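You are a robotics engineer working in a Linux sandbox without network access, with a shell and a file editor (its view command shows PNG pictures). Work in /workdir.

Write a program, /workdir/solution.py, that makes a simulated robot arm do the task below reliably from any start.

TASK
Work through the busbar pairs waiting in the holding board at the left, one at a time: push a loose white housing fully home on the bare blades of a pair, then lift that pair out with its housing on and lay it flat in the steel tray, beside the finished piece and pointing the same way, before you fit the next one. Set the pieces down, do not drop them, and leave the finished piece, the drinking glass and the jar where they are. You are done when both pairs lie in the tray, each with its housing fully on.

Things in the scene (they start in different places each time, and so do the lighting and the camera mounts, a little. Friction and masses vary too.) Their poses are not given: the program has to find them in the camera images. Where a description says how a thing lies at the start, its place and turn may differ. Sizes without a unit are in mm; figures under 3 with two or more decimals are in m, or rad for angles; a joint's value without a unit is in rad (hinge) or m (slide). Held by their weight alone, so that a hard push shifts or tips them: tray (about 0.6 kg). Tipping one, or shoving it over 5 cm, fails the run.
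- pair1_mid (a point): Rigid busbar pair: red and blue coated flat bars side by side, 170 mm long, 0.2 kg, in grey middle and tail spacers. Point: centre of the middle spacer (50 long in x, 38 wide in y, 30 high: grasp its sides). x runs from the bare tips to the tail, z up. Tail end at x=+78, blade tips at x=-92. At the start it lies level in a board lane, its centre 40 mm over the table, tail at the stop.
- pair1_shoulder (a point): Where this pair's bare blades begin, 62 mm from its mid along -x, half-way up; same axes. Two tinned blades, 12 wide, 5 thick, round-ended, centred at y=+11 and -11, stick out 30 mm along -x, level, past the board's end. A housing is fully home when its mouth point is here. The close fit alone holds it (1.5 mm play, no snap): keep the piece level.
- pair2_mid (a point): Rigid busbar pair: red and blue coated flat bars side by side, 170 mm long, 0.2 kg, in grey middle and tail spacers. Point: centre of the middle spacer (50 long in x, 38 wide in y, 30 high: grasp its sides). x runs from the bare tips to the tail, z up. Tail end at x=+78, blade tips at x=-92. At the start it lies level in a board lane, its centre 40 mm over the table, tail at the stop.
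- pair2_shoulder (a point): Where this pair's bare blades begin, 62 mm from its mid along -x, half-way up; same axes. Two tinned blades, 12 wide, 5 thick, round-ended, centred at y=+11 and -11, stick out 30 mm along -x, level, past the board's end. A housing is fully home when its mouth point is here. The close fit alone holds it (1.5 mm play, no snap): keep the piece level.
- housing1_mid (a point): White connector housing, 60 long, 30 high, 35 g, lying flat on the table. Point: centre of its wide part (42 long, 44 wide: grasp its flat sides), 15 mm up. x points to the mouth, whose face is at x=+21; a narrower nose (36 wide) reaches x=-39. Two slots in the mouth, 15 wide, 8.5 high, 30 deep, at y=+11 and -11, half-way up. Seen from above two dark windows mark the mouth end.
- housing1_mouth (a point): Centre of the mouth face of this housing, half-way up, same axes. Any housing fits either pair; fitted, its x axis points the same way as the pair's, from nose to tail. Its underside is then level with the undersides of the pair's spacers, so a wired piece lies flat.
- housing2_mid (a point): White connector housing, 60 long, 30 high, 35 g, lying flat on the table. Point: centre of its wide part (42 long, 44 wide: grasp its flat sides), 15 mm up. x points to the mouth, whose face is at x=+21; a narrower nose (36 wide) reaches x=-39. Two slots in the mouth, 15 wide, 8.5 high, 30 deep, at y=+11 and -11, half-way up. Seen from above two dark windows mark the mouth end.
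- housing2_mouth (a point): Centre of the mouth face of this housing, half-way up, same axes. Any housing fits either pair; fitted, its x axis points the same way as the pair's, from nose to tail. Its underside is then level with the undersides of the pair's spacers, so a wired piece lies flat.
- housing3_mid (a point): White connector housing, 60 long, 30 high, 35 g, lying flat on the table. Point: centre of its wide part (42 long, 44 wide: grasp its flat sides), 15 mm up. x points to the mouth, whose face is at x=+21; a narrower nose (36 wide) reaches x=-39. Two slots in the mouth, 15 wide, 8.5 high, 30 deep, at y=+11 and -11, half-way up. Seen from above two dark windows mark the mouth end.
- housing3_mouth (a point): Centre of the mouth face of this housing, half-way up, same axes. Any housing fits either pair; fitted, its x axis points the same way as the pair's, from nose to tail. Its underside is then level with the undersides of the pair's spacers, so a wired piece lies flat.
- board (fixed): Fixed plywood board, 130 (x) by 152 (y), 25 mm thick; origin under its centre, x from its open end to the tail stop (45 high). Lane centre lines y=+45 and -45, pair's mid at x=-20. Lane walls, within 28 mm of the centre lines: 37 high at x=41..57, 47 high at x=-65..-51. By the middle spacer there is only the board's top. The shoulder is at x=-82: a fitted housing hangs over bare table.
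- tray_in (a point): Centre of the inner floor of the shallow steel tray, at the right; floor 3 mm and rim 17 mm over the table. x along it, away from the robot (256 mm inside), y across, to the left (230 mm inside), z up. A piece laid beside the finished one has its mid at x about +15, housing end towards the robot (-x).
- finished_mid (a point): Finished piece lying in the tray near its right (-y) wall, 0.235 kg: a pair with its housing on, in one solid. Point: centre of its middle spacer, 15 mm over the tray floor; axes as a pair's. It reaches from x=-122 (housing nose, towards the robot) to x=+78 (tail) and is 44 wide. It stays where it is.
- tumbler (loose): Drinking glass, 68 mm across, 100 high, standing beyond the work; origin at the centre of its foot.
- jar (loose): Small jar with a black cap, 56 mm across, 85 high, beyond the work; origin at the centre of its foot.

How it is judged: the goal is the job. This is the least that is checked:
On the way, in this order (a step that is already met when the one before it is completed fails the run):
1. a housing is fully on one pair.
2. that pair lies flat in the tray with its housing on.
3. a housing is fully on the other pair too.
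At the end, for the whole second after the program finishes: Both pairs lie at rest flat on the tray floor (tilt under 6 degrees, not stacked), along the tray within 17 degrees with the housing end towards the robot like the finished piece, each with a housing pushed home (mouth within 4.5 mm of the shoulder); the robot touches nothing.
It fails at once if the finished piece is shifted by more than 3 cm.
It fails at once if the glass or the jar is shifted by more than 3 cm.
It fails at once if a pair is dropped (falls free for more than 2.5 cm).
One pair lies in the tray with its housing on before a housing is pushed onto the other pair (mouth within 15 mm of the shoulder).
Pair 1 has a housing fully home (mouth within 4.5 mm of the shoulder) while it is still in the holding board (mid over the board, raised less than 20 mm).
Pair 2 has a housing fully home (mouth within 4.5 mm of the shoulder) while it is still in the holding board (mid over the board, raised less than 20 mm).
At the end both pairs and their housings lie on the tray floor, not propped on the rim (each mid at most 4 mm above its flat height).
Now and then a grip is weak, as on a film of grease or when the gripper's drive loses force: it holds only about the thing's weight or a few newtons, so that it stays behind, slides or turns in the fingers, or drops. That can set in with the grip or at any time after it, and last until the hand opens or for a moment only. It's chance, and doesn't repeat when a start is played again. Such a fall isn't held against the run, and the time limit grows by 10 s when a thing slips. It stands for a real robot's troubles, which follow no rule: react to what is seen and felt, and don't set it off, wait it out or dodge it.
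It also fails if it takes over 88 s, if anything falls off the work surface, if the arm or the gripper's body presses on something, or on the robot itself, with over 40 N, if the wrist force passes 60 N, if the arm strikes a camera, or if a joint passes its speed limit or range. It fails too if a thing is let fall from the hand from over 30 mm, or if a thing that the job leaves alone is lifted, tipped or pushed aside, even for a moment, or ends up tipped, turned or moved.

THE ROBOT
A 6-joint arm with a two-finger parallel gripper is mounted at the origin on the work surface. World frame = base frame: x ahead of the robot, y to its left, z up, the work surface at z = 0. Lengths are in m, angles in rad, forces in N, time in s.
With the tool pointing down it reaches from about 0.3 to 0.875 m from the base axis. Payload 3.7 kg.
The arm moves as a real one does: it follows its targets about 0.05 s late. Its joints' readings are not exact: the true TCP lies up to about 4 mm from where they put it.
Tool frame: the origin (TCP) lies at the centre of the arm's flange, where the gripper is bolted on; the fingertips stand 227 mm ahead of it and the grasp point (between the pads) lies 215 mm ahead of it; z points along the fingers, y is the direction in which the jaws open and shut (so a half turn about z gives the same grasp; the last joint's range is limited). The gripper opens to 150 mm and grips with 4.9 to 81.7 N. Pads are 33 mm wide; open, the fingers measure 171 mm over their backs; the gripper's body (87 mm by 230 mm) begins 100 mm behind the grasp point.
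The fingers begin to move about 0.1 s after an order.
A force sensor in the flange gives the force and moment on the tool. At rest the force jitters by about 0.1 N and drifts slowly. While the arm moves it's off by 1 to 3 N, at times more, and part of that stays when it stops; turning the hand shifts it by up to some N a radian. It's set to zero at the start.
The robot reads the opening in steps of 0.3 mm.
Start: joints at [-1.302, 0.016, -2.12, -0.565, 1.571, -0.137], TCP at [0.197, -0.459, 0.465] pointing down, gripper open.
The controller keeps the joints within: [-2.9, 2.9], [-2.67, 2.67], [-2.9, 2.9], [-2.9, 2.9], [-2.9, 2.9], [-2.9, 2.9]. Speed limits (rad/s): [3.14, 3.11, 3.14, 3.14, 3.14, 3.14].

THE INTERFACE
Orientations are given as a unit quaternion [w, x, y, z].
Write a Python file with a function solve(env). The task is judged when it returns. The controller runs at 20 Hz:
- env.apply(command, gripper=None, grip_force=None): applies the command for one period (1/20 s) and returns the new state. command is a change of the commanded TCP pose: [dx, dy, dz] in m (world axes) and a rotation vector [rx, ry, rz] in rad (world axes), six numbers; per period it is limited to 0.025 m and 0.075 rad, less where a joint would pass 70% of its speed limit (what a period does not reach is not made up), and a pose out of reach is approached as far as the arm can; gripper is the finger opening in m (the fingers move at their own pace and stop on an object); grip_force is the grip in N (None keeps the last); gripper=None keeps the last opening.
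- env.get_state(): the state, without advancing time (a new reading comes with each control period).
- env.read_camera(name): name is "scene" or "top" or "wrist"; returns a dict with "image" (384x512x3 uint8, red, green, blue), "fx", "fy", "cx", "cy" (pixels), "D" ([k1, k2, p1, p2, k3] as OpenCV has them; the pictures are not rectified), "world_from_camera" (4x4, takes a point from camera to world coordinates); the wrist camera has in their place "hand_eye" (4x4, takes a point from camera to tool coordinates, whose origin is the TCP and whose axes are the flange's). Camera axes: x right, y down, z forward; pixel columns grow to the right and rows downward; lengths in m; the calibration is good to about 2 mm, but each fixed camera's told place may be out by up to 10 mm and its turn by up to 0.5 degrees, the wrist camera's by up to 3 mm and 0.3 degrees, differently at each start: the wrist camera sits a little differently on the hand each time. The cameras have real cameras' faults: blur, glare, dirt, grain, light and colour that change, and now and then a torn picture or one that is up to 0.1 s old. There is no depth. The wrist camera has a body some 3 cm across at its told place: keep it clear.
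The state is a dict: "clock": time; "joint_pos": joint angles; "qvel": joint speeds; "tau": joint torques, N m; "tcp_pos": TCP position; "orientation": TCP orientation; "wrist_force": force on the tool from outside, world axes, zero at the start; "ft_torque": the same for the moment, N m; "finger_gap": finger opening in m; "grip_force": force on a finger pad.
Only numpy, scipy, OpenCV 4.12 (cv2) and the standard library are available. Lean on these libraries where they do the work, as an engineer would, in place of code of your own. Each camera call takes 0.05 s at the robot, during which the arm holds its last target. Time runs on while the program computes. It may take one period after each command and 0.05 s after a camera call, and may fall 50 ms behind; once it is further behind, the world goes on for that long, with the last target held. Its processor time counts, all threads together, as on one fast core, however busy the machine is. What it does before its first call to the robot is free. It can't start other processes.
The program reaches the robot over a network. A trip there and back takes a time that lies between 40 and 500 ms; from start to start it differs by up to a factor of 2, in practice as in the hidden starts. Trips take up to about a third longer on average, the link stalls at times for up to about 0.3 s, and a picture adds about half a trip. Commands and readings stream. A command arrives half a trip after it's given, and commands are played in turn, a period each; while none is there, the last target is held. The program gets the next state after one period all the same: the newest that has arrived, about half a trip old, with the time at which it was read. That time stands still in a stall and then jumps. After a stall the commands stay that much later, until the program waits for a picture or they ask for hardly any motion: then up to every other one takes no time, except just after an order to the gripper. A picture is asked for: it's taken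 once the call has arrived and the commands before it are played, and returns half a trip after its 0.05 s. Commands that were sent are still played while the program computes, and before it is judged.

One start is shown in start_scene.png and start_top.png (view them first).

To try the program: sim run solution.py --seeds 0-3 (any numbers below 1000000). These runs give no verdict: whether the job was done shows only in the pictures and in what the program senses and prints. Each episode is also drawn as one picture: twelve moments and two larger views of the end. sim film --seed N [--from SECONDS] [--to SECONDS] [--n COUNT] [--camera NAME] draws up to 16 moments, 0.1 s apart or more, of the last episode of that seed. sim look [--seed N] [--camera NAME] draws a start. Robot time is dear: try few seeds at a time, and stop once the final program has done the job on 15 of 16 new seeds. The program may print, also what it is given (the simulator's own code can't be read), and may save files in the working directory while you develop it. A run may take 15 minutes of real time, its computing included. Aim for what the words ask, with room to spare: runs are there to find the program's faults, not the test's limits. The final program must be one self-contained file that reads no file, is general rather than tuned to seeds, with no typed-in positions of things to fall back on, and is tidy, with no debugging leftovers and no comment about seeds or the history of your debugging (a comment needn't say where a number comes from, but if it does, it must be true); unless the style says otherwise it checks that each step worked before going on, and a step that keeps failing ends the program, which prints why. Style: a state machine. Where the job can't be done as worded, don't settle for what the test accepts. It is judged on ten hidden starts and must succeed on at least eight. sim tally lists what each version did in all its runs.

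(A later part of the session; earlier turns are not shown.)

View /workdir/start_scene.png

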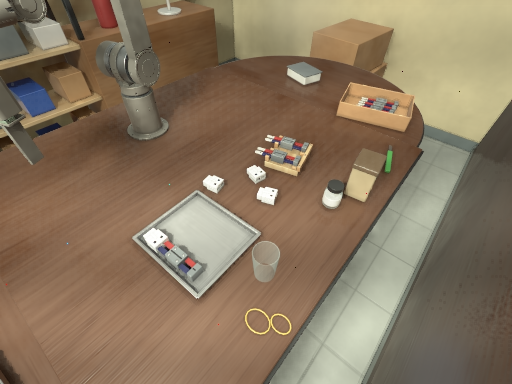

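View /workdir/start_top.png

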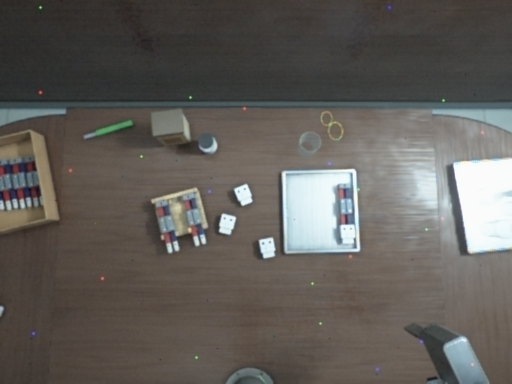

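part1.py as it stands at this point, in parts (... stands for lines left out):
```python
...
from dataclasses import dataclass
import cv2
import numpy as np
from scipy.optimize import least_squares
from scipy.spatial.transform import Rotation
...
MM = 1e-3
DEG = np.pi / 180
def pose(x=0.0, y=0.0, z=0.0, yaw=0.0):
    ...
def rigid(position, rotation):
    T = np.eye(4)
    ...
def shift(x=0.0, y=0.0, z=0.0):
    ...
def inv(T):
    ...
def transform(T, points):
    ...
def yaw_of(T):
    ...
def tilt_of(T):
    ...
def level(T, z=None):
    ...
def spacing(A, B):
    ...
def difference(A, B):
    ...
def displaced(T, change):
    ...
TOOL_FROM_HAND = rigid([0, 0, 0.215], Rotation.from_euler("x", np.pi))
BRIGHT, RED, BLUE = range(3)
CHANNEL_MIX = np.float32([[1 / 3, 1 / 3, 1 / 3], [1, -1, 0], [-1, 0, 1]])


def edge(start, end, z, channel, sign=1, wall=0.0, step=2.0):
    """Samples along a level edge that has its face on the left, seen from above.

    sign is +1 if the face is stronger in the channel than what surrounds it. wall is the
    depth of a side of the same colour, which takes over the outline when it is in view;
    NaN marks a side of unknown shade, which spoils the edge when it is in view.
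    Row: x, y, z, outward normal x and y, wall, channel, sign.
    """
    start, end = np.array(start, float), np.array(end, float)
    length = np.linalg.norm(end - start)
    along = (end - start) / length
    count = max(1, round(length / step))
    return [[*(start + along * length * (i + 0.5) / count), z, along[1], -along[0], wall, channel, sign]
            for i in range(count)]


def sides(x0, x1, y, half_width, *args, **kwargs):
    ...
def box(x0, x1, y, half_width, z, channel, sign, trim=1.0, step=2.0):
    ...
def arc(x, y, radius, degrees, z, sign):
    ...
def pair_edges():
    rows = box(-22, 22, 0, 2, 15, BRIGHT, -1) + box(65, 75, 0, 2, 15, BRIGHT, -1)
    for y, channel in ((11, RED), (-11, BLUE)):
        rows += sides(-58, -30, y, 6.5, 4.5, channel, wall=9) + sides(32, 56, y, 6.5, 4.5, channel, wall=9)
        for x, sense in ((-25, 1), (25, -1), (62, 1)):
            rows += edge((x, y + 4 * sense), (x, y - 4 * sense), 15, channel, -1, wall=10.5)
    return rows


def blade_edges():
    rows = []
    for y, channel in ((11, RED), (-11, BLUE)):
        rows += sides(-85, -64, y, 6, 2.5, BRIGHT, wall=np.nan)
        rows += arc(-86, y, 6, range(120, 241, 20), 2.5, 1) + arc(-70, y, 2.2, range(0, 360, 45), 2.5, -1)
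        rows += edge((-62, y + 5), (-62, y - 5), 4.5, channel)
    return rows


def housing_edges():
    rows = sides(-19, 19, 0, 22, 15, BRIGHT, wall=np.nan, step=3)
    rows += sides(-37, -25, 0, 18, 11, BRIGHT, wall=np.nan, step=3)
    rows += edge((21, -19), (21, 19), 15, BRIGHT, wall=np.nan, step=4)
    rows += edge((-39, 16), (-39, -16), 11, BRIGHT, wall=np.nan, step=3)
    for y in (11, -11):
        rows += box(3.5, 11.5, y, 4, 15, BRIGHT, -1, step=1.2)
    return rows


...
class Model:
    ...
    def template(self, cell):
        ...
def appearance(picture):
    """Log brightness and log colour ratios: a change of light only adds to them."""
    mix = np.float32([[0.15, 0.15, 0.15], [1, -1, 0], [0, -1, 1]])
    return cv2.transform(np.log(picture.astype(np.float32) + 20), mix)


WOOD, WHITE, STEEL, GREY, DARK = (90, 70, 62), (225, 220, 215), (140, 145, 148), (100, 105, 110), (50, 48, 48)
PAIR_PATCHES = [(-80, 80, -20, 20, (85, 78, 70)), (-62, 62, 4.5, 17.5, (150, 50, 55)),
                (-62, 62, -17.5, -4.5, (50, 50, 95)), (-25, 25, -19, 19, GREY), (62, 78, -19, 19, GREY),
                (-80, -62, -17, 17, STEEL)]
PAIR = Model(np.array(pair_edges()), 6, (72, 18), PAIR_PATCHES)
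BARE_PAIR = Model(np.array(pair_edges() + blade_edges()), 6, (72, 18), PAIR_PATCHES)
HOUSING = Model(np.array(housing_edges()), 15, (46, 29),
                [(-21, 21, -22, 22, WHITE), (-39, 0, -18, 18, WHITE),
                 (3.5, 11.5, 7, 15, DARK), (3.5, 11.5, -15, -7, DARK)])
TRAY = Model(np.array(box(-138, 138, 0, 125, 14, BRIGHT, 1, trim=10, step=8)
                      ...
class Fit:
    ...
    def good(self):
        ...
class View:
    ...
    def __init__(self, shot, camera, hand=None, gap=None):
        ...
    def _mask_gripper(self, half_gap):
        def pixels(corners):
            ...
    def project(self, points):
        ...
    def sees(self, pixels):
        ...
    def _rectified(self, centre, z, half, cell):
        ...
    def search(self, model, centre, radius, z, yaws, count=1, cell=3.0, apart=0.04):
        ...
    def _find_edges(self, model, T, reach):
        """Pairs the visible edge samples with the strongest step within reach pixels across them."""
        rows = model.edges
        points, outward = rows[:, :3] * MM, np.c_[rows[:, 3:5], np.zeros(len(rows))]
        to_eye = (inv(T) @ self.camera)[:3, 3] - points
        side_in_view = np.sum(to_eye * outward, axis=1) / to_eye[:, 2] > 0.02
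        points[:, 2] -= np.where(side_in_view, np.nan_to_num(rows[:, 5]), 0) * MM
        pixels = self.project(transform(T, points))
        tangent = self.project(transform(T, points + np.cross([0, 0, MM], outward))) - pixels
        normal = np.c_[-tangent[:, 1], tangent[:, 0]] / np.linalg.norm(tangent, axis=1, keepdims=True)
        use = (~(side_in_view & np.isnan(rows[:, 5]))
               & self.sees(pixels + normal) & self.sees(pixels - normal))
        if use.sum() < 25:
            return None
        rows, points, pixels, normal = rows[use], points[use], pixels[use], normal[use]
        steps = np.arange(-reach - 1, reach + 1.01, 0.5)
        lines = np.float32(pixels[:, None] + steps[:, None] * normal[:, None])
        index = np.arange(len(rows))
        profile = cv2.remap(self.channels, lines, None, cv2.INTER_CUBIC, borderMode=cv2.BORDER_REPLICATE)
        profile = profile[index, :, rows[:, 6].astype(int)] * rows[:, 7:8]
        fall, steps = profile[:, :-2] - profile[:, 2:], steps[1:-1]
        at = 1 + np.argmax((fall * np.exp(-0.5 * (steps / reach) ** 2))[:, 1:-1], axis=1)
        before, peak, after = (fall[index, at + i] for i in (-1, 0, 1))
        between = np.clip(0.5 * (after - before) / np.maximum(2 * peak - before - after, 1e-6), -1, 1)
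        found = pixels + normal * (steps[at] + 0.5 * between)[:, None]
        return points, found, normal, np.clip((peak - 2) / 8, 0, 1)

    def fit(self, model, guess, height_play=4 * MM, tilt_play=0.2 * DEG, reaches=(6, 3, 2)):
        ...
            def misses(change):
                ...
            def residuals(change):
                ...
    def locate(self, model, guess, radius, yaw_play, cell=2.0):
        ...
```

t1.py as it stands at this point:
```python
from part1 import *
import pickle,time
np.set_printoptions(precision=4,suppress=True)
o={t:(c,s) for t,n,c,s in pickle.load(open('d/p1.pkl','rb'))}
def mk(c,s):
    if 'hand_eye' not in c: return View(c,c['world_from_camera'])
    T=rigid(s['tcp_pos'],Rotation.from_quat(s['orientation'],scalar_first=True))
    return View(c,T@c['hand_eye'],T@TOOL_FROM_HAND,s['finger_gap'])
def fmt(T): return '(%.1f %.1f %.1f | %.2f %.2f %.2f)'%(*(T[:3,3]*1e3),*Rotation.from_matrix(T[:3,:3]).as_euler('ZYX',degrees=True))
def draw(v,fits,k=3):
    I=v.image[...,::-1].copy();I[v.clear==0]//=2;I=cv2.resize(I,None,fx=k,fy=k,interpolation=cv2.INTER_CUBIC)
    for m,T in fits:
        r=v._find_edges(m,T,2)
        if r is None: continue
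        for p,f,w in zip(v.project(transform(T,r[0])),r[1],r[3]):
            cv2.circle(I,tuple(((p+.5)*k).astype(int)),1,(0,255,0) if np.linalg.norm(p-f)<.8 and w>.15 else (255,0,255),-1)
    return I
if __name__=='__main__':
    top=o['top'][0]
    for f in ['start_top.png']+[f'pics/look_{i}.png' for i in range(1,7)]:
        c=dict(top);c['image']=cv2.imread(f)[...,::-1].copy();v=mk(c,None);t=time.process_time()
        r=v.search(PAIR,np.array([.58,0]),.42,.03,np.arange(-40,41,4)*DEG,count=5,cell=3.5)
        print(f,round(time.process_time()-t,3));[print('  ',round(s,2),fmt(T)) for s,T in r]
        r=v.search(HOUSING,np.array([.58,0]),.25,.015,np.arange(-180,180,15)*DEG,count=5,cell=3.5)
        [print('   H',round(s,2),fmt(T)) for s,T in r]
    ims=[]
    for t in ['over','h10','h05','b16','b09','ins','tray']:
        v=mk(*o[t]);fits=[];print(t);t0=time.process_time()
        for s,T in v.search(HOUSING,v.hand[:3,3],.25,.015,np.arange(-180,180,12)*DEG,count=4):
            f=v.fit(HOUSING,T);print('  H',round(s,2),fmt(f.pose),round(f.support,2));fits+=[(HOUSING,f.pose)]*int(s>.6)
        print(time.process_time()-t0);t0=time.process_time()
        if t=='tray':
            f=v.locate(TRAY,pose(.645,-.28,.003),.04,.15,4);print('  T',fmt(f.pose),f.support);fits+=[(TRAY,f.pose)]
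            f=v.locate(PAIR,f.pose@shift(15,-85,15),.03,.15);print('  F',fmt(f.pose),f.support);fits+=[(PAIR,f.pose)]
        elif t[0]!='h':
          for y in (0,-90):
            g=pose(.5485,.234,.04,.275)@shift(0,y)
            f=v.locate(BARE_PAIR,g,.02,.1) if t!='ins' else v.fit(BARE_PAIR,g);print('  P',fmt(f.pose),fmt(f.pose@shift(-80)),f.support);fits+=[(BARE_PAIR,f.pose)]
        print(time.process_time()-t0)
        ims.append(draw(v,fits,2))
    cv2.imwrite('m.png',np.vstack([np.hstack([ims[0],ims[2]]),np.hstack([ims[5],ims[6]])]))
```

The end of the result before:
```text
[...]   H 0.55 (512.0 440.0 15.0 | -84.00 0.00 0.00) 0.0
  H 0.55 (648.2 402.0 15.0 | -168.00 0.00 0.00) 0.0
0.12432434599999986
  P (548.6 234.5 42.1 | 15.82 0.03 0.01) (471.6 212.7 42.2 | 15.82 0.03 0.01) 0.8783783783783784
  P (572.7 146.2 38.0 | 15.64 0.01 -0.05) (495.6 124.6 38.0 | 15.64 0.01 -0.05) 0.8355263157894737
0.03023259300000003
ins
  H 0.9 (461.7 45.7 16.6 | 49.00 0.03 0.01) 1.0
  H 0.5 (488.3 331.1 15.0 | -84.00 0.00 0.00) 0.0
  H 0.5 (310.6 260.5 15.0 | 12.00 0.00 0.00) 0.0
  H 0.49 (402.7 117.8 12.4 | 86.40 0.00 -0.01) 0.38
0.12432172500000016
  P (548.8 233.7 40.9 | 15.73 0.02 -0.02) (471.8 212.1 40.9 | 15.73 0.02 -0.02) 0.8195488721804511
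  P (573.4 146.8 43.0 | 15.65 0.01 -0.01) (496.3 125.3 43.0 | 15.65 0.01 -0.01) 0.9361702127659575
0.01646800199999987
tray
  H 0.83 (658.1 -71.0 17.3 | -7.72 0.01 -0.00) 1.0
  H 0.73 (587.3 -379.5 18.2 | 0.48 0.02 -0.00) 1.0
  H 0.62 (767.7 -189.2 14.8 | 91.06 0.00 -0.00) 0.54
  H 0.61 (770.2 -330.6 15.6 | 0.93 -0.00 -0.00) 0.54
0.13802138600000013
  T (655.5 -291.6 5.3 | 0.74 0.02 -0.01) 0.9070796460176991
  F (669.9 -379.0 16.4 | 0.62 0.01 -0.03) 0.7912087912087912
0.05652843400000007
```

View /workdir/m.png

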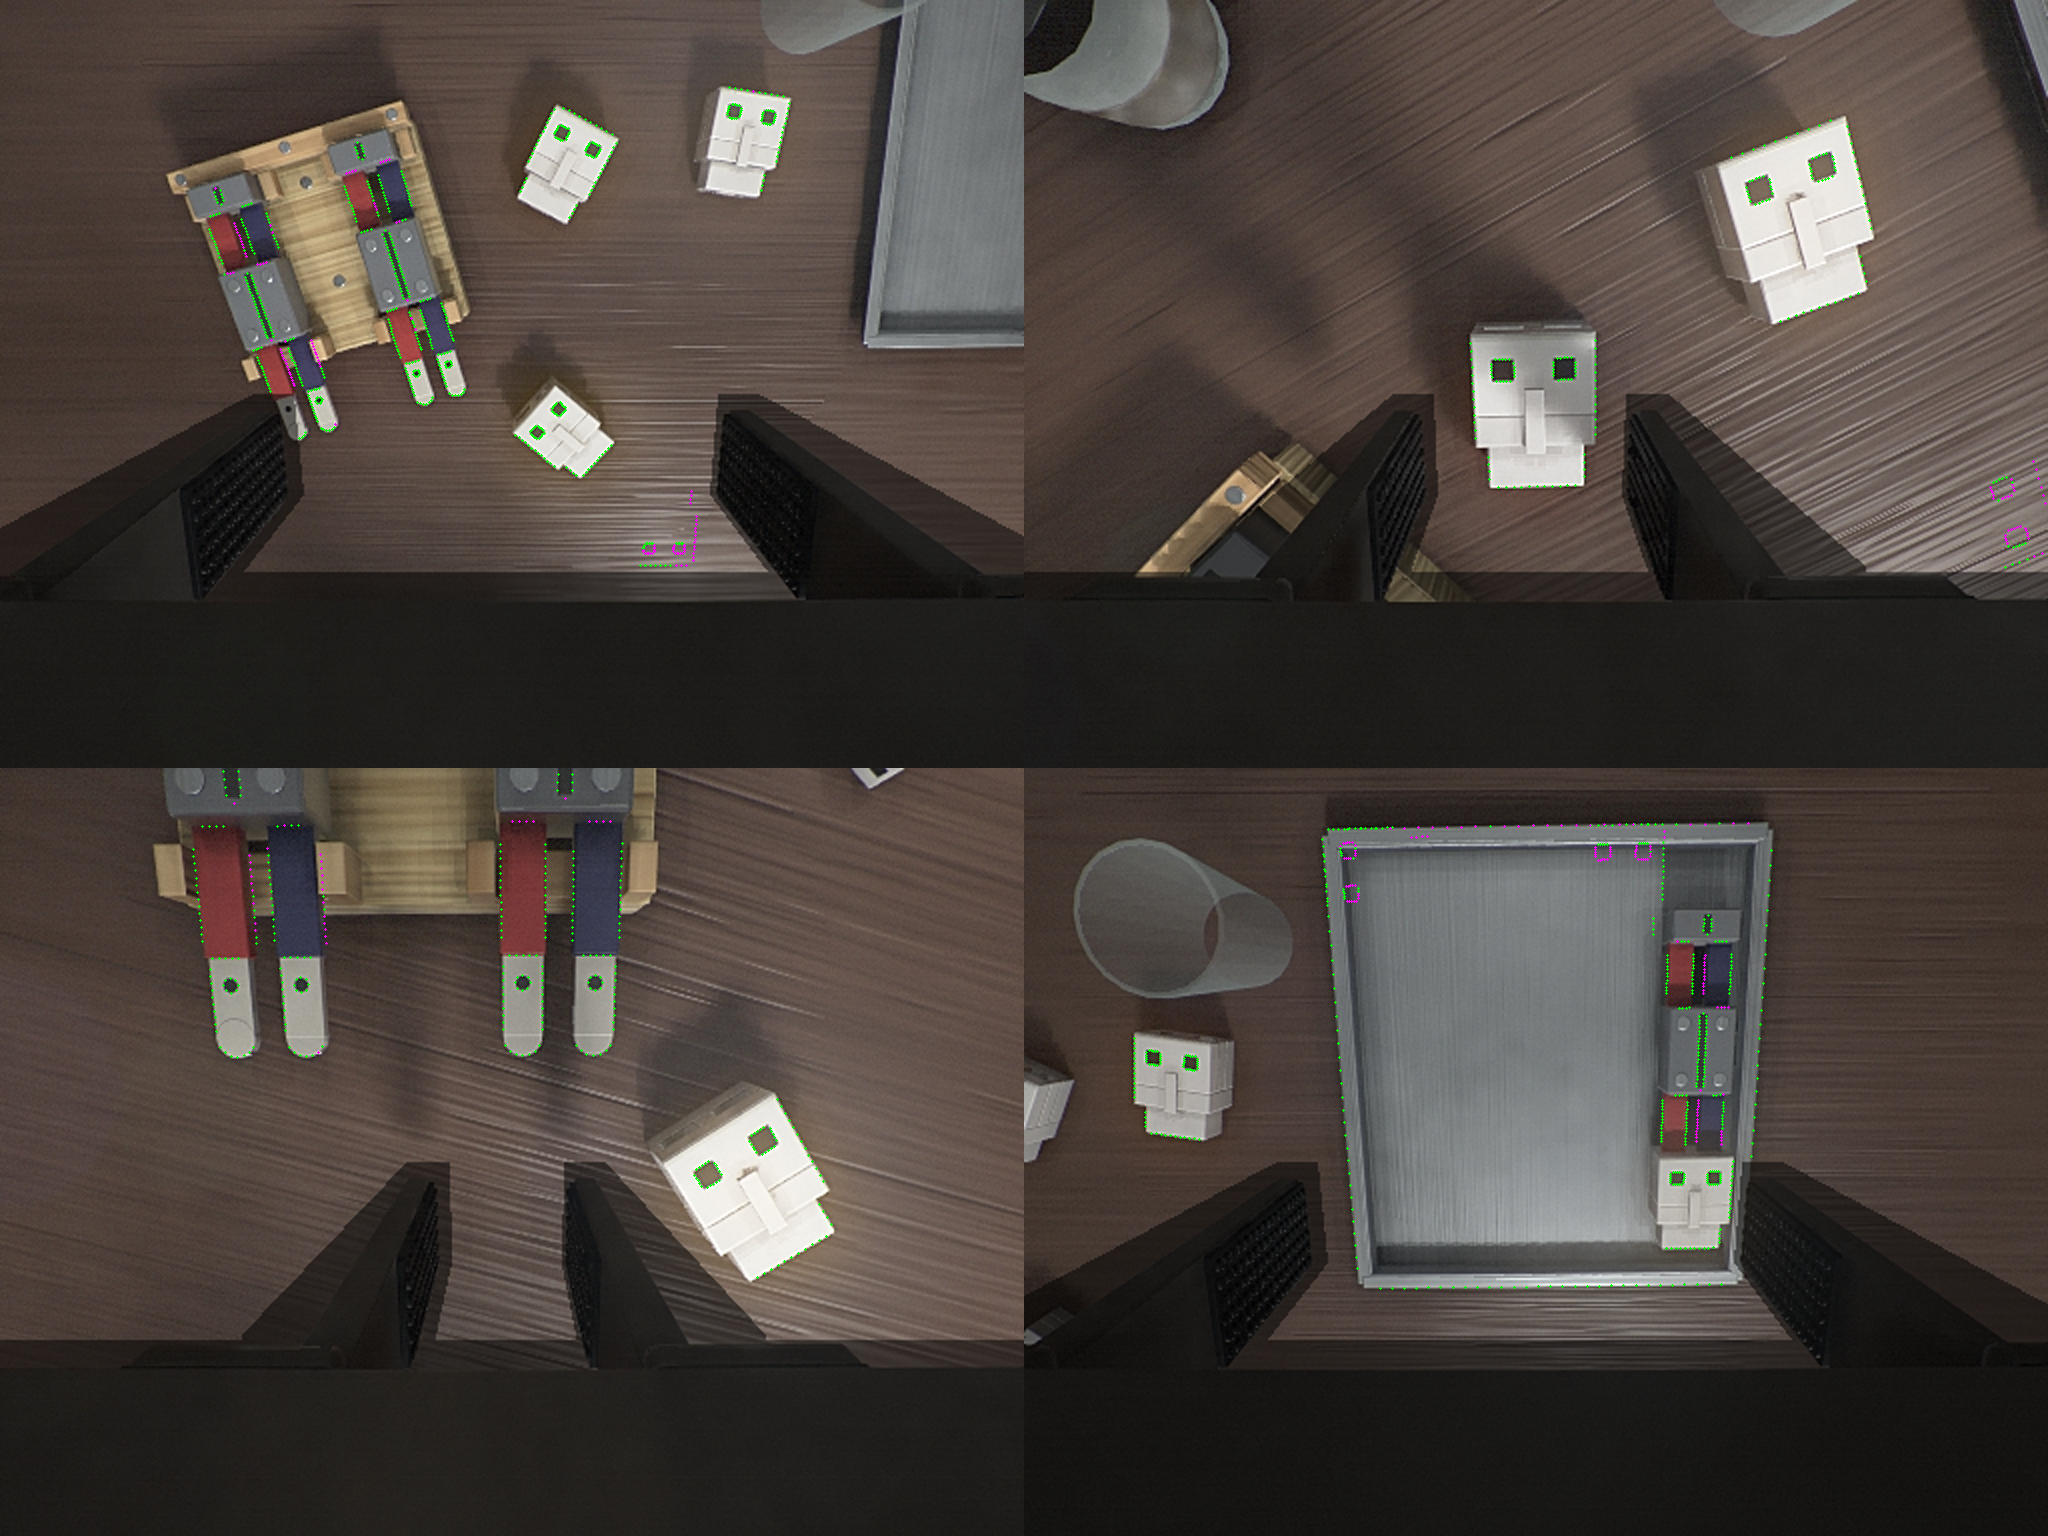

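```bash
cd /workdir; cat > t2.py <<'E'
from t1 import *
import collections
res=collections.defaultdict(list)
for t in ['b16','b09','ins','over']:
    v=mk(*o[t])
    for y in (0,-90):
        g=pose(.5488,.2347,.0422,.275)@shift(0,y)
        f=v.fit(BARE_PAIR,g,height_play=1e-5)
        r=v._find_edges(BARE_PAIR,f.pose,2);P,F,N,W=r
        m=np.sum((F-v.project(transform(f.pose,P)))*N,1)*(inv(v.camera)@f.pose)[2,3]/.314
        d=collections.defaultdict(list)
        for p,k in zip(P*1e3,m):
            key=('y',round(abs(p[1]),1)*np.sign(p[1]),round(p[2],1)) if round(abs(p[1]),1) in (2,4.5,17.5,5,17) else ('x',round(p[0],1),round(p[2],1))
            d[key].append(k)
        print(t,y,fmt(f.pose),(inv(f.pose)@v.camera)[:3,3],' '.join(f'{k[0]}{k[1]}/{k[2]}:{np.median(a):.2f}' for k,a in sorted(d.items()) if len(a)>3))
E
python3 t2.py
```

```text
b16 0 (548.6 234.1 42.2 | 15.77 -0.02 0.01) [ 0.071  -0.0338  0.3134] x-91.6/2.5:0.13 x-90.6/2.5:0.11 x-89.0/2.5:0.03 x-71.6/2.5:-0.33 x-70.0/2.5:-0.31 x-68.4/2.5:-0.32 x-62.0/4.5:-0.99 x-25.0/15.0:-0.25 x25.0/4.5:-0.40 x62.0/15.0:2.05 y-17.5/-4.5:0.16 y-5.0/2.5:0.14 y-4.5/4.5:0.04 y-2.0/15.0:-0.04 y2.0/15.0:-0.08 y4.5/-4.5:-0.27 y17.0/2.5:-0.11 y17.5/4.5:-0.08
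b16 -90 (572.6 147.1 42.2 | 15.79 -0.06 -0.08) [0.0718 0.0559 0.3134] x25.0/4.5:-0.31 x62.0/15.0:1.71 y-17.5/4.5:-0.11 y-4.5/-4.5:-0.93 y-2.0/15.0:-0.25 y2.0/15.0:0.09 y4.5/4.5:-0.03 y17.5/-4.5:-0.45
b09 0 (548.6 234.5 42.2 | 15.82 0.03 0.01) [ 0.0329 -0.0236  0.2444] x-91.6/2.5:0.21 x-90.6/2.5:0.15 x-89.0/2.5:0.07 x-71.6/2.5:-0.16 x-70.0/2.5:-0.28 x-68.4/2.5:-0.26 x-62.0/4.5:-0.82 x-25.0/15.0:-0.28 x25.0/4.5:0.32 x62.0/4.5:1.76 y-17.5/-4.5:0.44 y-5.0/2.5:-0.01 y-4.5/4.5:0.05 y-2.0/15.0:0.02 y2.0/15.0:-0.01 y4.5/-4.5:-0.30 y17.0/2.5:-0.14 y17.5/4.5:0.04
b09 -90 (572.6 147.5 42.2 | 15.57 0.01 -0.00) [0.0333 0.0667 0.2444] x-25.0/15.0:-0.77 x25.0/4.5:0.00 x62.0/4.5:1.22 y-17.5/4.5:-0.14 y-4.5/-4.5:-1.56 y-2.0/15.0:0.00 y2.0/15.0:-0.04 y4.5/4.5:-0.14 y17.5/-4.5:-0.52
ins 0 (548.9 233.3 42.2 | 15.77 0.01 -0.03) [-0.0756 -0.0745  0.2   ] x-91.6/2.5:0.12 x-90.6/2.5:0.34 x-89.0/2.5:0.12 x-71.6/2.5:-0.08 x-70.0/2.5:-0.05 x-68.4/2.5:-0.13 x-62.0/4.5:-0.12 x-25.0/4.5:0.23 y-17.5/-4.5:-1.13 y-5.0/2.5:0.16 y-4.5/4.5:-0.30 y-2.0/15.0:-0.17 y2.0/15.0:0.26 y4.5/-4.5:-0.46 y17.0/2.5:-0.03 y17.5/4.5:-0.36
ins -90 (573.4 146.8 42.2 | 15.65 0.04 -0.02) [-0.0758  0.0153  0.2   ] x-91.6/2.5:0.04 x-90.6/2.5:0.05 x-89.0/2.5:0.08 x-71.6/2.5:-0.10 x-70.0/2.5:-0.06 x-68.4/2.5:-0.12 x-62.0/4.5:-0.11 x-25.0/4.5:0.31 y-17.5/4.5:0.05 y-17.0/2.5:-0.03 y-4.5/-4.5:-0.08 y4.5/4.5:0.08 y5.0/2.5:0.12 y17.0/2.5:0.09 y17.5/4.5:0.21
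over 0 (549.1 234.1 42.2 | 15.87 0.01 0.01) [ 0.0004 -0.1617  0.4034] x-62.0/4.5:-0.96 x-25.0/15.0:-0.27 x25.0/15.0:0.68 x62.0/4.5:1.92 y-17.5/-4.5:-0.99 y-5.0/2.5:0.08 y-4.5/4.5:-0.57 y-2.0/15.0:-0.11 y2.0/15.0:-0.03 y4.5/-4.5:-1.87 y17.5/4.5:-0.55
over -90 (573.7 147.7 42.2 | 15.80 0.01 0.02) [ 0.0004 -0.0717  0.4034] x-91.6/2.5:0.09 x-90.6/2.5:0.16 x-89.0/2.5:0.07 x-71.6/2.5:-0.27 x-70.0/2.5:-0.21 x-68.4/2.5:-0.39 x-62.0/4.5:-0.56 x-25.0/15.0:0.02 x25.0/15.0:0.24 x62.0/4.5:1.90 y-17.5/-4.5:0.03 y-5.0/2.5:-0.03 y-4.5/4.5:0.00 y-2.0/15.0:-0.12 y2.0/15.0:-0.17 y4.5/-4.5:-0.81 y17.0/2.5:0.08 y17.5/4.5:-0.25
```

```bash
cd /workdir; python3 - <<'E'
s=open('part1.py').read()
s=s.replace('''    sign is +1 if the face is stronger in the channel than what surrounds it. wall is the
    depth of a side of the same colour, which takes over the outline when it is in view;
    NaN marks a side of unknown shade, which spoils the edge when it is in view.
''','''    sign is +1 if the face is stronger in the channel than what surrounds it. wall is the
    depth of the side below the edge: the edge is not used while that side is in view.
''')
s=s.replace("box(65, 75, 0, 2, 15, BRIGHT, -1)","sides(66, 72, 0, 2, 15, BRIGHT, -1)")
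s=s.replace("6.5, 4.5, channel, wall=9) + sides(32, 56, y, 6.5, 4.5, channel, wall=9)","6.5, 3.5, channel, wall=7) + sides(32, 56, y, 6.5, 3.5, channel, wall=7)")
s=s.replace("(62, 1))","(60, 1))").replace("15, channel, -1, wall=10.5)","15, channel, -1, wall=11, step=1.5)")
s=s.replace("2.5, BRIGHT, wall=np.nan","2.5, BRIGHT, wall=5").replace("y - 5), 4.5, channel","y - 5), 3.5, channel")
s=s.replace("15, BRIGHT, wall=np.nan","15, BRIGHT, wall=30").replace("11, BRIGHT, wall=np.nan","11, BRIGHT, wall=22")
s=s.replace("(62, 78, -19","(60, 78, -19")
s=s.replace('''        side_in_view = np.sum(to_eye * outward, axis=1) / to_eye[:, 2] > 0.02
        points[:, 2] -= np.where(side_in_view, np.nan_to_num(rows[:, 5]), 0) * MM
''','''        side_in_view = rows[:, 5] * np.sum(to_eye * outward, axis=1) / to_eye[:, 2] > 0.5
''')
s=s.replace('''(~(side_in_view & np.isnan(rows[:, 5]))
               & self.sees(pixels + normal) & self.sees(pixels - normal))''','''~side_in_view & self.sees(pixels + normal) & self.sees(pixels - normal)''')
open('part1.py','w').write(s)
E
python3 t2.py
cat > part2.py <<'E'


# ---------------------------------------------------------------- moving

PERIOD = 0.05


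class Arm:
    """Moves the hand frame along smooth paths and takes pictures."""

    def __init__(self, env):
        self.env = env
        self.state = env.get_state()
        self.goal = self.hand               # where the hand should be
        self.sent = self.tool               # the TCP pose that has been commanded
        self.trim = np.zeros(6)             # added to the goal to cancel the arm's steady lag
        self.camera_shift = 0.0             # the wrist camera's sideways error, learnt from a held housing
        self.lag = 3                        # periods from a command to the reading that shows it

    @property
    def tool(self):
        return rigid(self.state["tcp_pos"], Rotation.from_quat(self.state["orientation"], scalar_first=True))

    @property
    def hand(self):
        return self.tool @ TOOL_FROM_HAND

    @property
    def gap(self):
        return self.state["finger_gap"]

    def step(self, goal, **gripper):
        self.goal = goal
        wanted = displaced(goal, self.trim) @ inv(TOOL_FROM_HAND)
        command = difference(self.sent, wanted)
        self.sent = wanted
        self.state = self.env.apply(command, **gripper)

    def wait(self, periods):
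        for _ in range(periods):
            self.step(self.goal)

    def move(self, *waypoints, speed=0.4, acceleration=1.5, **gripper):
        """Passes near the waypoints, rounding the corners, and ends at the last."""
        start, legs, begin = self.goal, [], 0.0
        for a, b in zip((start,) + waypoints, waypoints):
            change = difference(a, b)
            length = max(np.linalg.norm(change[:3]), 0.3 * np.linalg.norm(change[3:]))
            duration = max(np.pi / 2 * length / speed, np.pi * np.sqrt(length / 2 / acceleration), 0.15)
            if legs:
                begin += legs[-1][2] - 0.35 * min(duration, legs[-1][2])
            legs.append((change, begin, duration))
        for tick in range(1, int((begin + duration) / PERIOD) + 2):
            goal = start
            for change, begin, duration in legs:
                phase = np.clip((tick * PERIOD - begin) / duration, 0, 1)
                goal = displaced(goal, change * (1 - np.cos(np.pi * phase)) / 2)
            self.step(goal, **gripper)
            gripper = {}

    def _trim_by(self, error):
        limit = np.repeat([8 * MM, 1.5 * DEG], 3)
        self.trim = np.clip(self.trim + error, -limit, limit)

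    def settle(self, tolerance=0.3 * MM, rounds=4):
        """Waits for the hand to stop and trims away what is left between it and the goal."""
        self.wait(self.lag + 2)
        for _ in range(rounds):
            error = difference(self.hand, self.goal)
            if np.linalg.norm(error[:3]) < tolerance:
                break
            self._trim_by(0.8 * error)
            self.wait(self.lag + 1)

    def creep(self, direction, distance, speed, force_limit):
        """Moves in a straight line until it is resisted; returns whether it was."""
        start, travelled = self.goal, 0.0
        rest = self.state["wrist_force"]
        for tick in range(int(2 * distance / speed / PERIOD) + 40):
            clock = self.state["clock"]
            self.step(displaced(start, np.r_[direction * travelled, 0, 0, 0]))
            if (rest - self.state["wrist_force"]) @ direction > force_limit:
                return True
            if self.state["clock"] == clock:
                continue
            error = difference(self.hand, self.goal)
            behind = error[:3] @ direction
            if travelled >= distance and behind < 0.7 * MM:
                break
            error[:3] -= behind * direction
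            self._trim_by(error * 0.4 / self.lag)
            travelled = min(distance, travelled + speed * PERIOD * min(1, (tick + 1) / 3))
        return False

    def jaws(self, opening, force=None):
        """Opens or shuts the fingers and waits until they stand still."""
        self.step(self.goal, gripper=opening, grip_force=force)
        self.wait(self.lag + 2)
        for _ in range(30):
            gap, clock = self.gap, self.state["clock"]
            self.wait(2)
            if self.state["clock"] > clock + PERIOD and abs(self.gap - gap) < 0.4 * MM:
                break

    def look_down(self):
        """A picture from the top camera; the time it takes shows how slow the link is."""
        clock = self.state["clock"]
        shot = self.env.read_camera("top")
        self.state = self.env.get_state()
        self.lag = int(np.clip(np.ceil((self.state["clock"] - clock) / PERIOD), 3, 12))
        return View(shot, shot["world_from_camera"])

    def look(self):
        """A picture from the wrist camera, taken once the hand is still."""
        still = 0
        for _ in range(30):
            before = self.state["clock"], self.hand
            self.wait(1)
            if self.state["clock"] > before[0]:
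                arrived = np.linalg.norm(difference(self.hand, self.goal)[:3]) < 6 * MM
                still = still + 1 if arrived and np.linalg.norm(difference(before[1], self.hand)[:3]) < 0.3 * MM else 0
            if still == 2:
                break
        shot = self.env.read_camera("wrist")
        self.state = self.env.get_state()
        camera = self.tool @ pose(y=self.camera_shift) @ shot["hand_eye"]
        return View(shot, camera, self.hand, self.gap)


# ---------------------------------------------------------------- the job

HOUSING_Z, LANE_Z, TRAY_Z, FLAT_Z = 15 * MM, 40 * MM, 3 * MM, 15 * MM
HOME = -83                      # a fitted housing's mid along the pair's x
HOUSING_GRIP = shift(0, 0, 5)   # the hand in the housing's frame
PAIR_GRIP = shift(-7, 0, 5)     # the hand in the pair's frame, towards the piece's centre of mass
OPEN = 0.064
UP = np.array([0.0, 0.0, 1.0])


class Failure(Exception):
    pass


def raised(T, z):
    return level(T, z)


class Job:
    def __init__(self, env):
        self.arm = Arm(env)

    def run(self):
        state = self.survey
        while state is not None:
            print(f"{self.arm.state['clock']:5.1f} s  {state.__name__}")
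            state = state()

    def survey(self):
        view = self.arm.look_down()
        pairs = [T for _, T in view.search(PAIR, np.array([0.58, 0.0]), 0.42, 0.03, np.arange(-40, 41, 4) * DEG, 3, 3.5)]
        pairs.sort(key=lambda T: T[1, 3])
        self.finished, *self.lanes = pairs
        self.lanes = [level(T, LANE_Z) for T in self.lanes]
        self.loose = [T for _, T in view.search(HOUSING, (pairs[0] + pairs[2])[:3, 3] / 2, 0.25, HOUSING_Z, np.arange(-180, 180, 15) * DEG, 3, 3.5)]
        return self.measure_tray

    def measure_tray(self):
        guess = level(self.finished, TRAY_Z) @ shift(-15, 85)
        self.arm.move(level(guess @ shift(-10), 0.21))
        view = self.arm.look()
        self.tray = view.locate(TRAY, guess, 0.05, 10 * DEG, cell=4).pose
        self.finished = view.locate(PAIR, self.tray @ shift(15, -85, 15), 0.03, 8 * DEG).pose
        self.slots = [level(self.tray @ shift(15, y), TRAY_Z + FLAT_Z) for y in (-12, 62)]
        return self.overview

    def overview(self):
        places = np.array([T[:2, 3] for T in self.loose + self.lanes])
        middle = (places.min(0) + places.max(0)) / 2
        self.arm.move(pose(middle[0] - 0.02, middle[1], 0.25))
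        view = self.arm.look()
        self.lanes = [level(view.locate(BARE_PAIR, T, 0.035, 6 * DEG).pose, LANE_Z) for T in self.lanes]
        fits = [view.locate(HOUSING, T, 0.035, np.pi, cell=3) for T in self.loose]
        self.loose = sorted([level(f.pose, HOUSING_Z) for f in fits if f.good], key=lambda T: T[0, 3])
        return self.pick_housing

    def pick_housing(self):
        arm = self.arm
        housing = self.loose.pop(0)
        arm.move(level(arm.goal, max(arm.goal[2, 3], 0.12)), level(housing, 0.09), gripper=OPEN)
        housing = level(arm.look().fit(HOUSING, housing).pose, HOUSING_Z)
        arm.move(housing @ HOUSING_GRIP)
        arm.settle(0.7 * MM)
        arm.jaws(0.0, 20)
        view = arm.look()
        fit = view.fit(HOUSING, housing)
        self.seen = inv(view.hand) @ fit.pose
        self.height = HOUSING_Z - view.hand[2, 3]
        self.z_bias = fit.pose[2, 3] - HOUSING_Z
        print('held', fmt(self.seen), arm.gap, self.z_bias)
        arm.camera_shift += self.seen[1, 3]
        self.seen[1, 3] = 0
        return self.align

    def align(self):
        arm = self.arm
        pair = self.lanes[0]
        front = pair @ shift(HOME - 42) @ HOUSING_GRIP
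        arm.move(level(arm.goal, 0.09), level(front, 0.09), front)
        for _ in range(4):
            arm.settle()
            view = arm.look()
            held = view.fit(HOUSING, view.hand @ self.seen)
            fit = view.fit(BARE_PAIR, level(pair, LANE_Z + self.z_bias))
            pair = fit.pose
            off = inv(pair) @ held.pose
            print('align', fmt(inv(view.hand) @ held.pose), fmt(pair), fmt(off), held.support, fit.support)
            target = level(level(pair) @ shift(HOME - 36) @ inv(level(inv(view.hand) @ held.pose)), LANE_Z - self.height)
            err = inv(view.hand) @ target
            if abs(err[1, 3]) < 0.5 * MM and abs(err[2, 3]) < 0.4 * MM and abs(yaw_of(err)) < 0.5 * DEG:
                break
            arm.move(target)
        arm.move(target)
        self.pair = level(pair, LANE_Z)
        return self.push

    def push(self):
        arm = self.arm
        start = arm.goal
        hit = arm.creep(self.pair[:3, 0], 0.041, 0.02, 8)
        print('push', hit, fmt(inv(start) @ arm.hand))
        view = arm.look()
        held = view.fit(HOUSING, view.hand @ self.seen)
        fit = view.fit(PAIR, self.pair)
        print('pushed', fmt(inv(view.hand) @ held.pose), fmt(inv(fit.pose) @ held.pose), arm.state['wrist_force'])
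        arm.move(arm.goal @ shift(-1.5))
        arm.jaws(OPEN)
        arm.move(level(arm.goal, 0.1), level(self.pair @ shift(-45), 0.12))
        return self.pick_piece

    def inspect(self):
        view = self.arm.look()
        fit = view.locate(PAIR, self.pair, 0.01, 3 * DEG)
        h = view.fit(HOUSING, fit.pose @ shift(HOME), 1.5 * MM, 3 * DEG)
        print('inspect', fmt(fit.pose), fmt(inv(fit.pose) @ h.pose), fit.support, h.support)
        return fit.pose

    def pick_piece(self):
        arm = self.arm
        pair = level(self.inspect(), LANE_Z)
        arm.move(level(pair @ PAIR_GRIP, 0.09), pair @ PAIR_GRIP)
        arm.settle(0.7 * MM)
        arm.jaws(0.0, 50)
        view = arm.look()
        self.seen = inv(view.hand) @ view.fit(PAIR, pair).pose
        self.height = LANE_Z - view.hand[2, 3]
        print('held', fmt(self.seen), arm.gap)
        arm.move(arm.goal @ shift(-1, 0, 40), acceleration=0.8)
        view = arm.look()
        fit = view.fit(PAIR, view.hand @ self.seen, tilt_play=3 * DEG)
        print('lifted', fmt(inv(view.hand) @ fit.pose), fit.support)
        return self.place

    def place(self):
        arm = self.arm
        self.pair = self.slots.pop(0)
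        self.lanes.pop(0)
        target = level(self.pair @ inv(level(self.seen)), TRAY_Z + FLAT_Z - self.height)
        z = arm.goal[2, 3]
        via = level(target, z)
        via[0, 3] = min(via[0, 3], arm.goal[0, 3] - 0.03)
        arm.move(via, level(target, z - 0.02), speed=0.3, acceleration=0.8)
        view = arm.look()
        fit = view.fit(PAIR, view.hand @ self.seen, tilt_play=3 * DEG)
        print('carried', fmt(inv(view.hand) @ fit.pose), fit.support)
        arm.move(target @ shift(z=6), acceleration=0.8)
        arm.settle(1 * MM)
        hit = arm.creep(-UP, 0.012, 0.015, 5)
        print('down', hit, fmt(inv(target) @ arm.hand))
        arm.jaws(0.056)
        arm.move(level(arm.goal, 0.08), level(self.pair @ shift(-45), 0.11))
        self.inspect()
        return self.pick_housing if self.lanes else None


def solve(env):
    Job(env).run()
E
cat > devtail.py <<'E'


def fmt(T): return '(%.1f %.1f %.1f | %.2f %.2f %.2f)'%(*(T[:3,3]*1e3),*Rotation.from_matrix(T[:3,:3]).as_euler('ZYX',degrees=True))
_solve=solve
def solve(env):
    import pickle,builtins,hashlib,traceback
    np.set_printoptions(precision=4,suppress=True)
    log={'steps':[],'views':[],'fits':[]}
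    st,lk,ft,ld=Arm.step,Arm.look,View.fit,Arm.look_down
    def step(self,goal,**g):
        st(self,goal,**g); log['steps'].append((self.state,goal,self.trim.copy(),g))
    def rec(self,v):
        v.idx=len(log['views']); log['views'].append(dict(image=v.image,K=v.K,D=v.D,camera=v.camera,hand=v.hand,gap=self.gap,clock=self.state['clock'])); return v
    def fit(self,model,guess,*a,**k):
        f=ft(self,model,guess,*a,**k); name=[n for n in ('PAIR','BARE_PAIR','HOUSING','TRAY') if globals()[n] is model]
        log['fits'].append((self.idx,name[0] if name else '?',guess,f.pose,f.support)); return f
    Arm.step=step;Arm.look=lambda s,*a,**k:rec(s,lk(s,*a,**k));Arm.look_down=lambda s:rec(s,ld(s));View.fit=fit
    try: _solve(env)
    except Exception: traceback.print_exc(file=__import__('sys').stdout)
    finally:
        Arm.step,Arm.look,View.fit,Arm.look_down=st,lk,ft,ld
        tag=hashlib.md5(log['views'][0]['camera'].tobytes()).hexdigest()[:5]
        pickle.dump(log,open(f'd/{tag}.pkl','wb')); print('log',tag)
E
cat part1.py part2.py devtail.py > dev.py; time sim run dev.py --seeds 1
```

```text
b16 0 (548.8 234.1 42.2 | 15.82 0.00 -0.00) [ 0.0707 -0.0339  0.3134] x-91.6/2.5:0.20 x-90.6/2.5:0.16 x-89.0/2.5:0.06 x-71.6/2.5:-0.27 x-70.0/2.5:-0.31 x-68.4/2.5:-0.44 x-62.0/3.5:-0.48 x-25.0/15.0:-0.12 x60.0/15.0:0.24 y-17.5/3.5:0.55 y-17.0/2.5:0.22 y-5.0/2.5:0.24 y-4.5/3.5:0.17 y-2.0/15.0:-0.05 y2.0/15.0:-0.07 y17.0/2.5:-0.04 y17.5/3.5:0.10
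b16 -90 (573.1 147.4 42.2 | 15.63 -0.01 -0.03) [0.0709 0.0562 0.3134] x60.0/15.0:0.09 y-17.5/3.5:0.15 y-2.0/15.0:-0.27 y2.0/15.0:0.09 y4.5/3.5:0.11
b09 0 (548.8 234.6 42.2 | 15.88 0.07 0.01) [ 0.0324 -0.0236  0.2444] x-91.6/2.5:0.40 x-90.6/2.5:0.36 x-89.0/2.5:0.13 x-71.6/2.5:-0.01 x-70.0/2.5:-0.22 x-68.4/2.5:-0.42 x-62.0/3.5:-0.25 x-25.0/15.0:-0.02 x25.0/15.0:0.46 y-17.5/3.5:0.67 y-17.0/2.5:0.10 y-5.0/2.5:0.07 y-4.5/3.5:0.15 y-2.0/15.0:0.01 y2.0/15.0:-0.01 y17.0/2.5:-0.04 y17.5/3.5:0.20
b09 -90 (573.2 147.6 42.2 | 15.61 -0.01 -0.05) [0.0328 0.0666 0.2445] x-25.0/15.0:-0.14 x25.0/15.0:0.01 y-17.5/3.5:0.11 y-2.0/15.0:-0.06 y2.0/15.0:0.05 y4.5/3.5:0.04
ins 0 (548.9 233.4 42.2 | 15.86 0.02 -0.02) [-0.0759 -0.0745  0.2   ] x-91.6/2.5:0.15 x-90.6/2.5:0.40 x-89.0/2.5:0.13 x-71.6/2.5:-0.07 x-70.0/2.5:-0.05 x-68.4/2.5:-0.17 x-62.0/3.5:-0.14 y-5.0/2.5:0.11 y-4.5/3.5:-0.08 y-2.0/15.0:-0.01 y2.0/15.0:0.13 y17.0/2.5:-0.07 y17.5/3.5:0.00
ins -90 (573.4 146.7 42.2 | 15.61 0.05 -0.02) [-0.0759  0.0153  0.2   ] x-91.6/2.5:0.07 x-90.6/2.5:0.06 x-89.0/2.5:0.08 x-71.6/2.5:-0.08 x-70.0/2.5:-0.05 x-68.4/2.5:-0.12 x-62.0/3.5:-0.16 y-17.5/3.5:0.20 y-17.0/2.5:-0.03 y4.5/3.5:0.11 y5.0/2.5:0.13 y17.0/2.5:0.10 y17.5/3.5:0.23
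over 0 (549.3 234.1 42.2 | 15.83 0.01 -0.02) [ 0.0003 -0.1619  0.4033] x-62.0/3.5:-0.62 x-25.0/15.0:-0.08 x25.0/15.0:0.66 y-5.0/2.5:0.10 y-4.5/3.5:-0.14 y-2.0/15.0:-0.18 y2.0/15.0:0.00 y17.5/3.5:-0.02
over -90 (573.8 147.7 42.2 | 15.80 0.00 0.00) [ 0.0004 -0.0718  0.4034] x-91.6/2.5:0.14 x-90.6/2.5:0.19 x-89.0/2.5:0.12 x-71.6/2.5:-0.24 x-70.0/2.5:-0.25 x-68.4/2.5:-0.43 x-62.0/3.5:-0.37 x-25.0/15.0:0.06 x25.0/15.0:0.22 y-5.0/2.5:0.00 y-4.5/3.5:0.14 y-2.0/15.0:-0.11 y2.0/15.0:-0.19 y17.0/2.5:0.08 y17.5/3.5:-0.08
seed 1: ran (55.81 s, 0.72 s of it while the program computed)
  peaks (forces smoothed over 0.04 s; joint_speed as a share of its limit): {'wrist_N': 18.35, 'joint_speed': 0.48}
  printed:
      0.0 s  survey
      0.1 s  measure_tray
      2.6 s  overview
      4.5 s  pick_housing
    held (-0.8 1.6 -4.6 | -0.08 0.02 0.05) 0.04392 0.0006414555569627875
      8.7 s  align
    align (-0.6 -0.0 -4.2 | 0.23 0.02 0.05) (574.1 145.5 43.1 | 15.76 0.01 -0.02) (-125.5 2.5 -2.4 | 0.29 0.01 0.08) 1.0 0.9101796407185628
    align (-0.6 -0.0 -4.2 | 0.22 0.02 0.05) (574.0 145.6 43.1 | 15.75 0.01 -0.01) (-118.6 -0.2 -1.6 | 0.00 -0.05 0.04) 1.0 0.9364161849710982
    align (-0.6 -0.0 -4.3 | 0.22 0.02 0.05) (573.9 145.4 42.9 | 15.73 0.01 -0.01) (-119.6 0.0 -2.7 | -0.03 0.12 0.10) 1.0 0.9364161849710982
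    align (-0.6 -0.0 -4.3 | 0.22 0.02 0.05) (574.0 145.4 43.1 | 15.74 0.01 -0.02) (-118.6 0.1 -1.6 | 0.03 -0.09 0.04) 1.0 0.8959537572254336
     15.9 s  push
    push True (37.8 0.2 -0.4 | 0.00 0.09 -0.00)
    pushed (-0.7 -0.0 -4.3 | 0.23 0.02 0.05) (-81.8 0.0 -5.1 | -0.03 0.40 0.06) [-13.5456   2.4754   9.9959]
     19.8 s  pick_piece
    inspect (575.3 146.2 42.1 | 15.76 -0.01 -0.01) (-82.6 -0.2 -1.0 | 0.02 0.21 -0.62) 0.9137931034482759 1.0
    held (6.4 -0.0 -3.9 | -0.03 0.02 0.00) 0.03782
    lifted (7.2 -0.1 -2.9 | -0.13 -2.36 -0.15) 0.87248322147651
     23.0 s  place
    carried (7.0 -0.0 -3.4 | -0.11 -2.05 -0.21) 0.8590604026845637
    down True (-0.2 -0.5 0.4 | -0.02 -0.01 -0.00)
    inspect (670.9 -304.7 19.4 | 0.82 -0.01 -0.00) (-84.6 0.7 -0.7 | -0.07 0.55 -0.19) 0.9425287356321839 0.9764705882352941
     30.2 s  pick_housing
    held (0.1 -0.1 -3.2 | 0.28 -0.12 0.04) 0.04392 0.0010845684277757499
     34.1 s  align
    align (0.2 0.0 -3.0 | 0.06 -0.12 0.04) (549.1 232.5 43.0 | 15.78 0.01 -0.01) (-124.7 1.9 -1.8 | 0.12 -0.02 0.05) 1.0 0.9401197604790419
    align (0.2 0.0 -3.0 | 0.04 -0.12 0.04) (549.2 232.4 43.1 | 15.76 0.01 -0.00) (-118.6 -0.2 -1.3 | -0.02 -0.21 0.04) 1.0 0.930635838150289
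    align (0.2 0.0 -3.0 | 0.04 -0.12 0.04) (549.1 232.3 42.9 | 15.72 0.01 0.00) (-119.2 0.2 -2.0 | 0.06 -0.07 0.05) 1.0 0.9415204678362573
     39.6 s  push
    push True (37.8 0.1 -0.5 | 0.00 0.12 0.01)
    pushed (0.2 0.0 -3.0 | 0.03 -0.12 0.04) (-82.2 -0.1 -3.3 | 0.01 0.22 0.11) [-13.6009   3.0936   9.6819]
     43.7 s  pick_piece
    inspect (550.8 233.0 43.4 | 15.72 -0.01 0.00) (-82.5 -0.1 -1.3 | -0.10 -0.01 0.16) 0.9310344827586207 1.0
    held (7.2 0.1 -1.9 | 0.15 -0.16 0.00) 0.03782
    lifted (7.8 0.0 -1.6 | 0.13 -2.13 -0.12) 0.9666666666666667
     47.5 s  place
    carried (7.8 0.0 -1.7 | 0.16 -2.22 -0.07) 0.8733333333333333
    down True (0.3 -0.1 0.3 | -0.00 -0.05 -0.03)
    inspect (670.9 -230.4 20.5 | 0.74 -0.00 -0.01) (-84.5 0.8 -0.9 | -0.04 0.42 0.05) 0.9425287356321839 0.9411764705882353
    log 017b6
seed 1 drawn, picture: /workdir/pics/film_3_1.png
1 run

real	0m37.434s
user	0m0.014s
sys	0m0.014s
```

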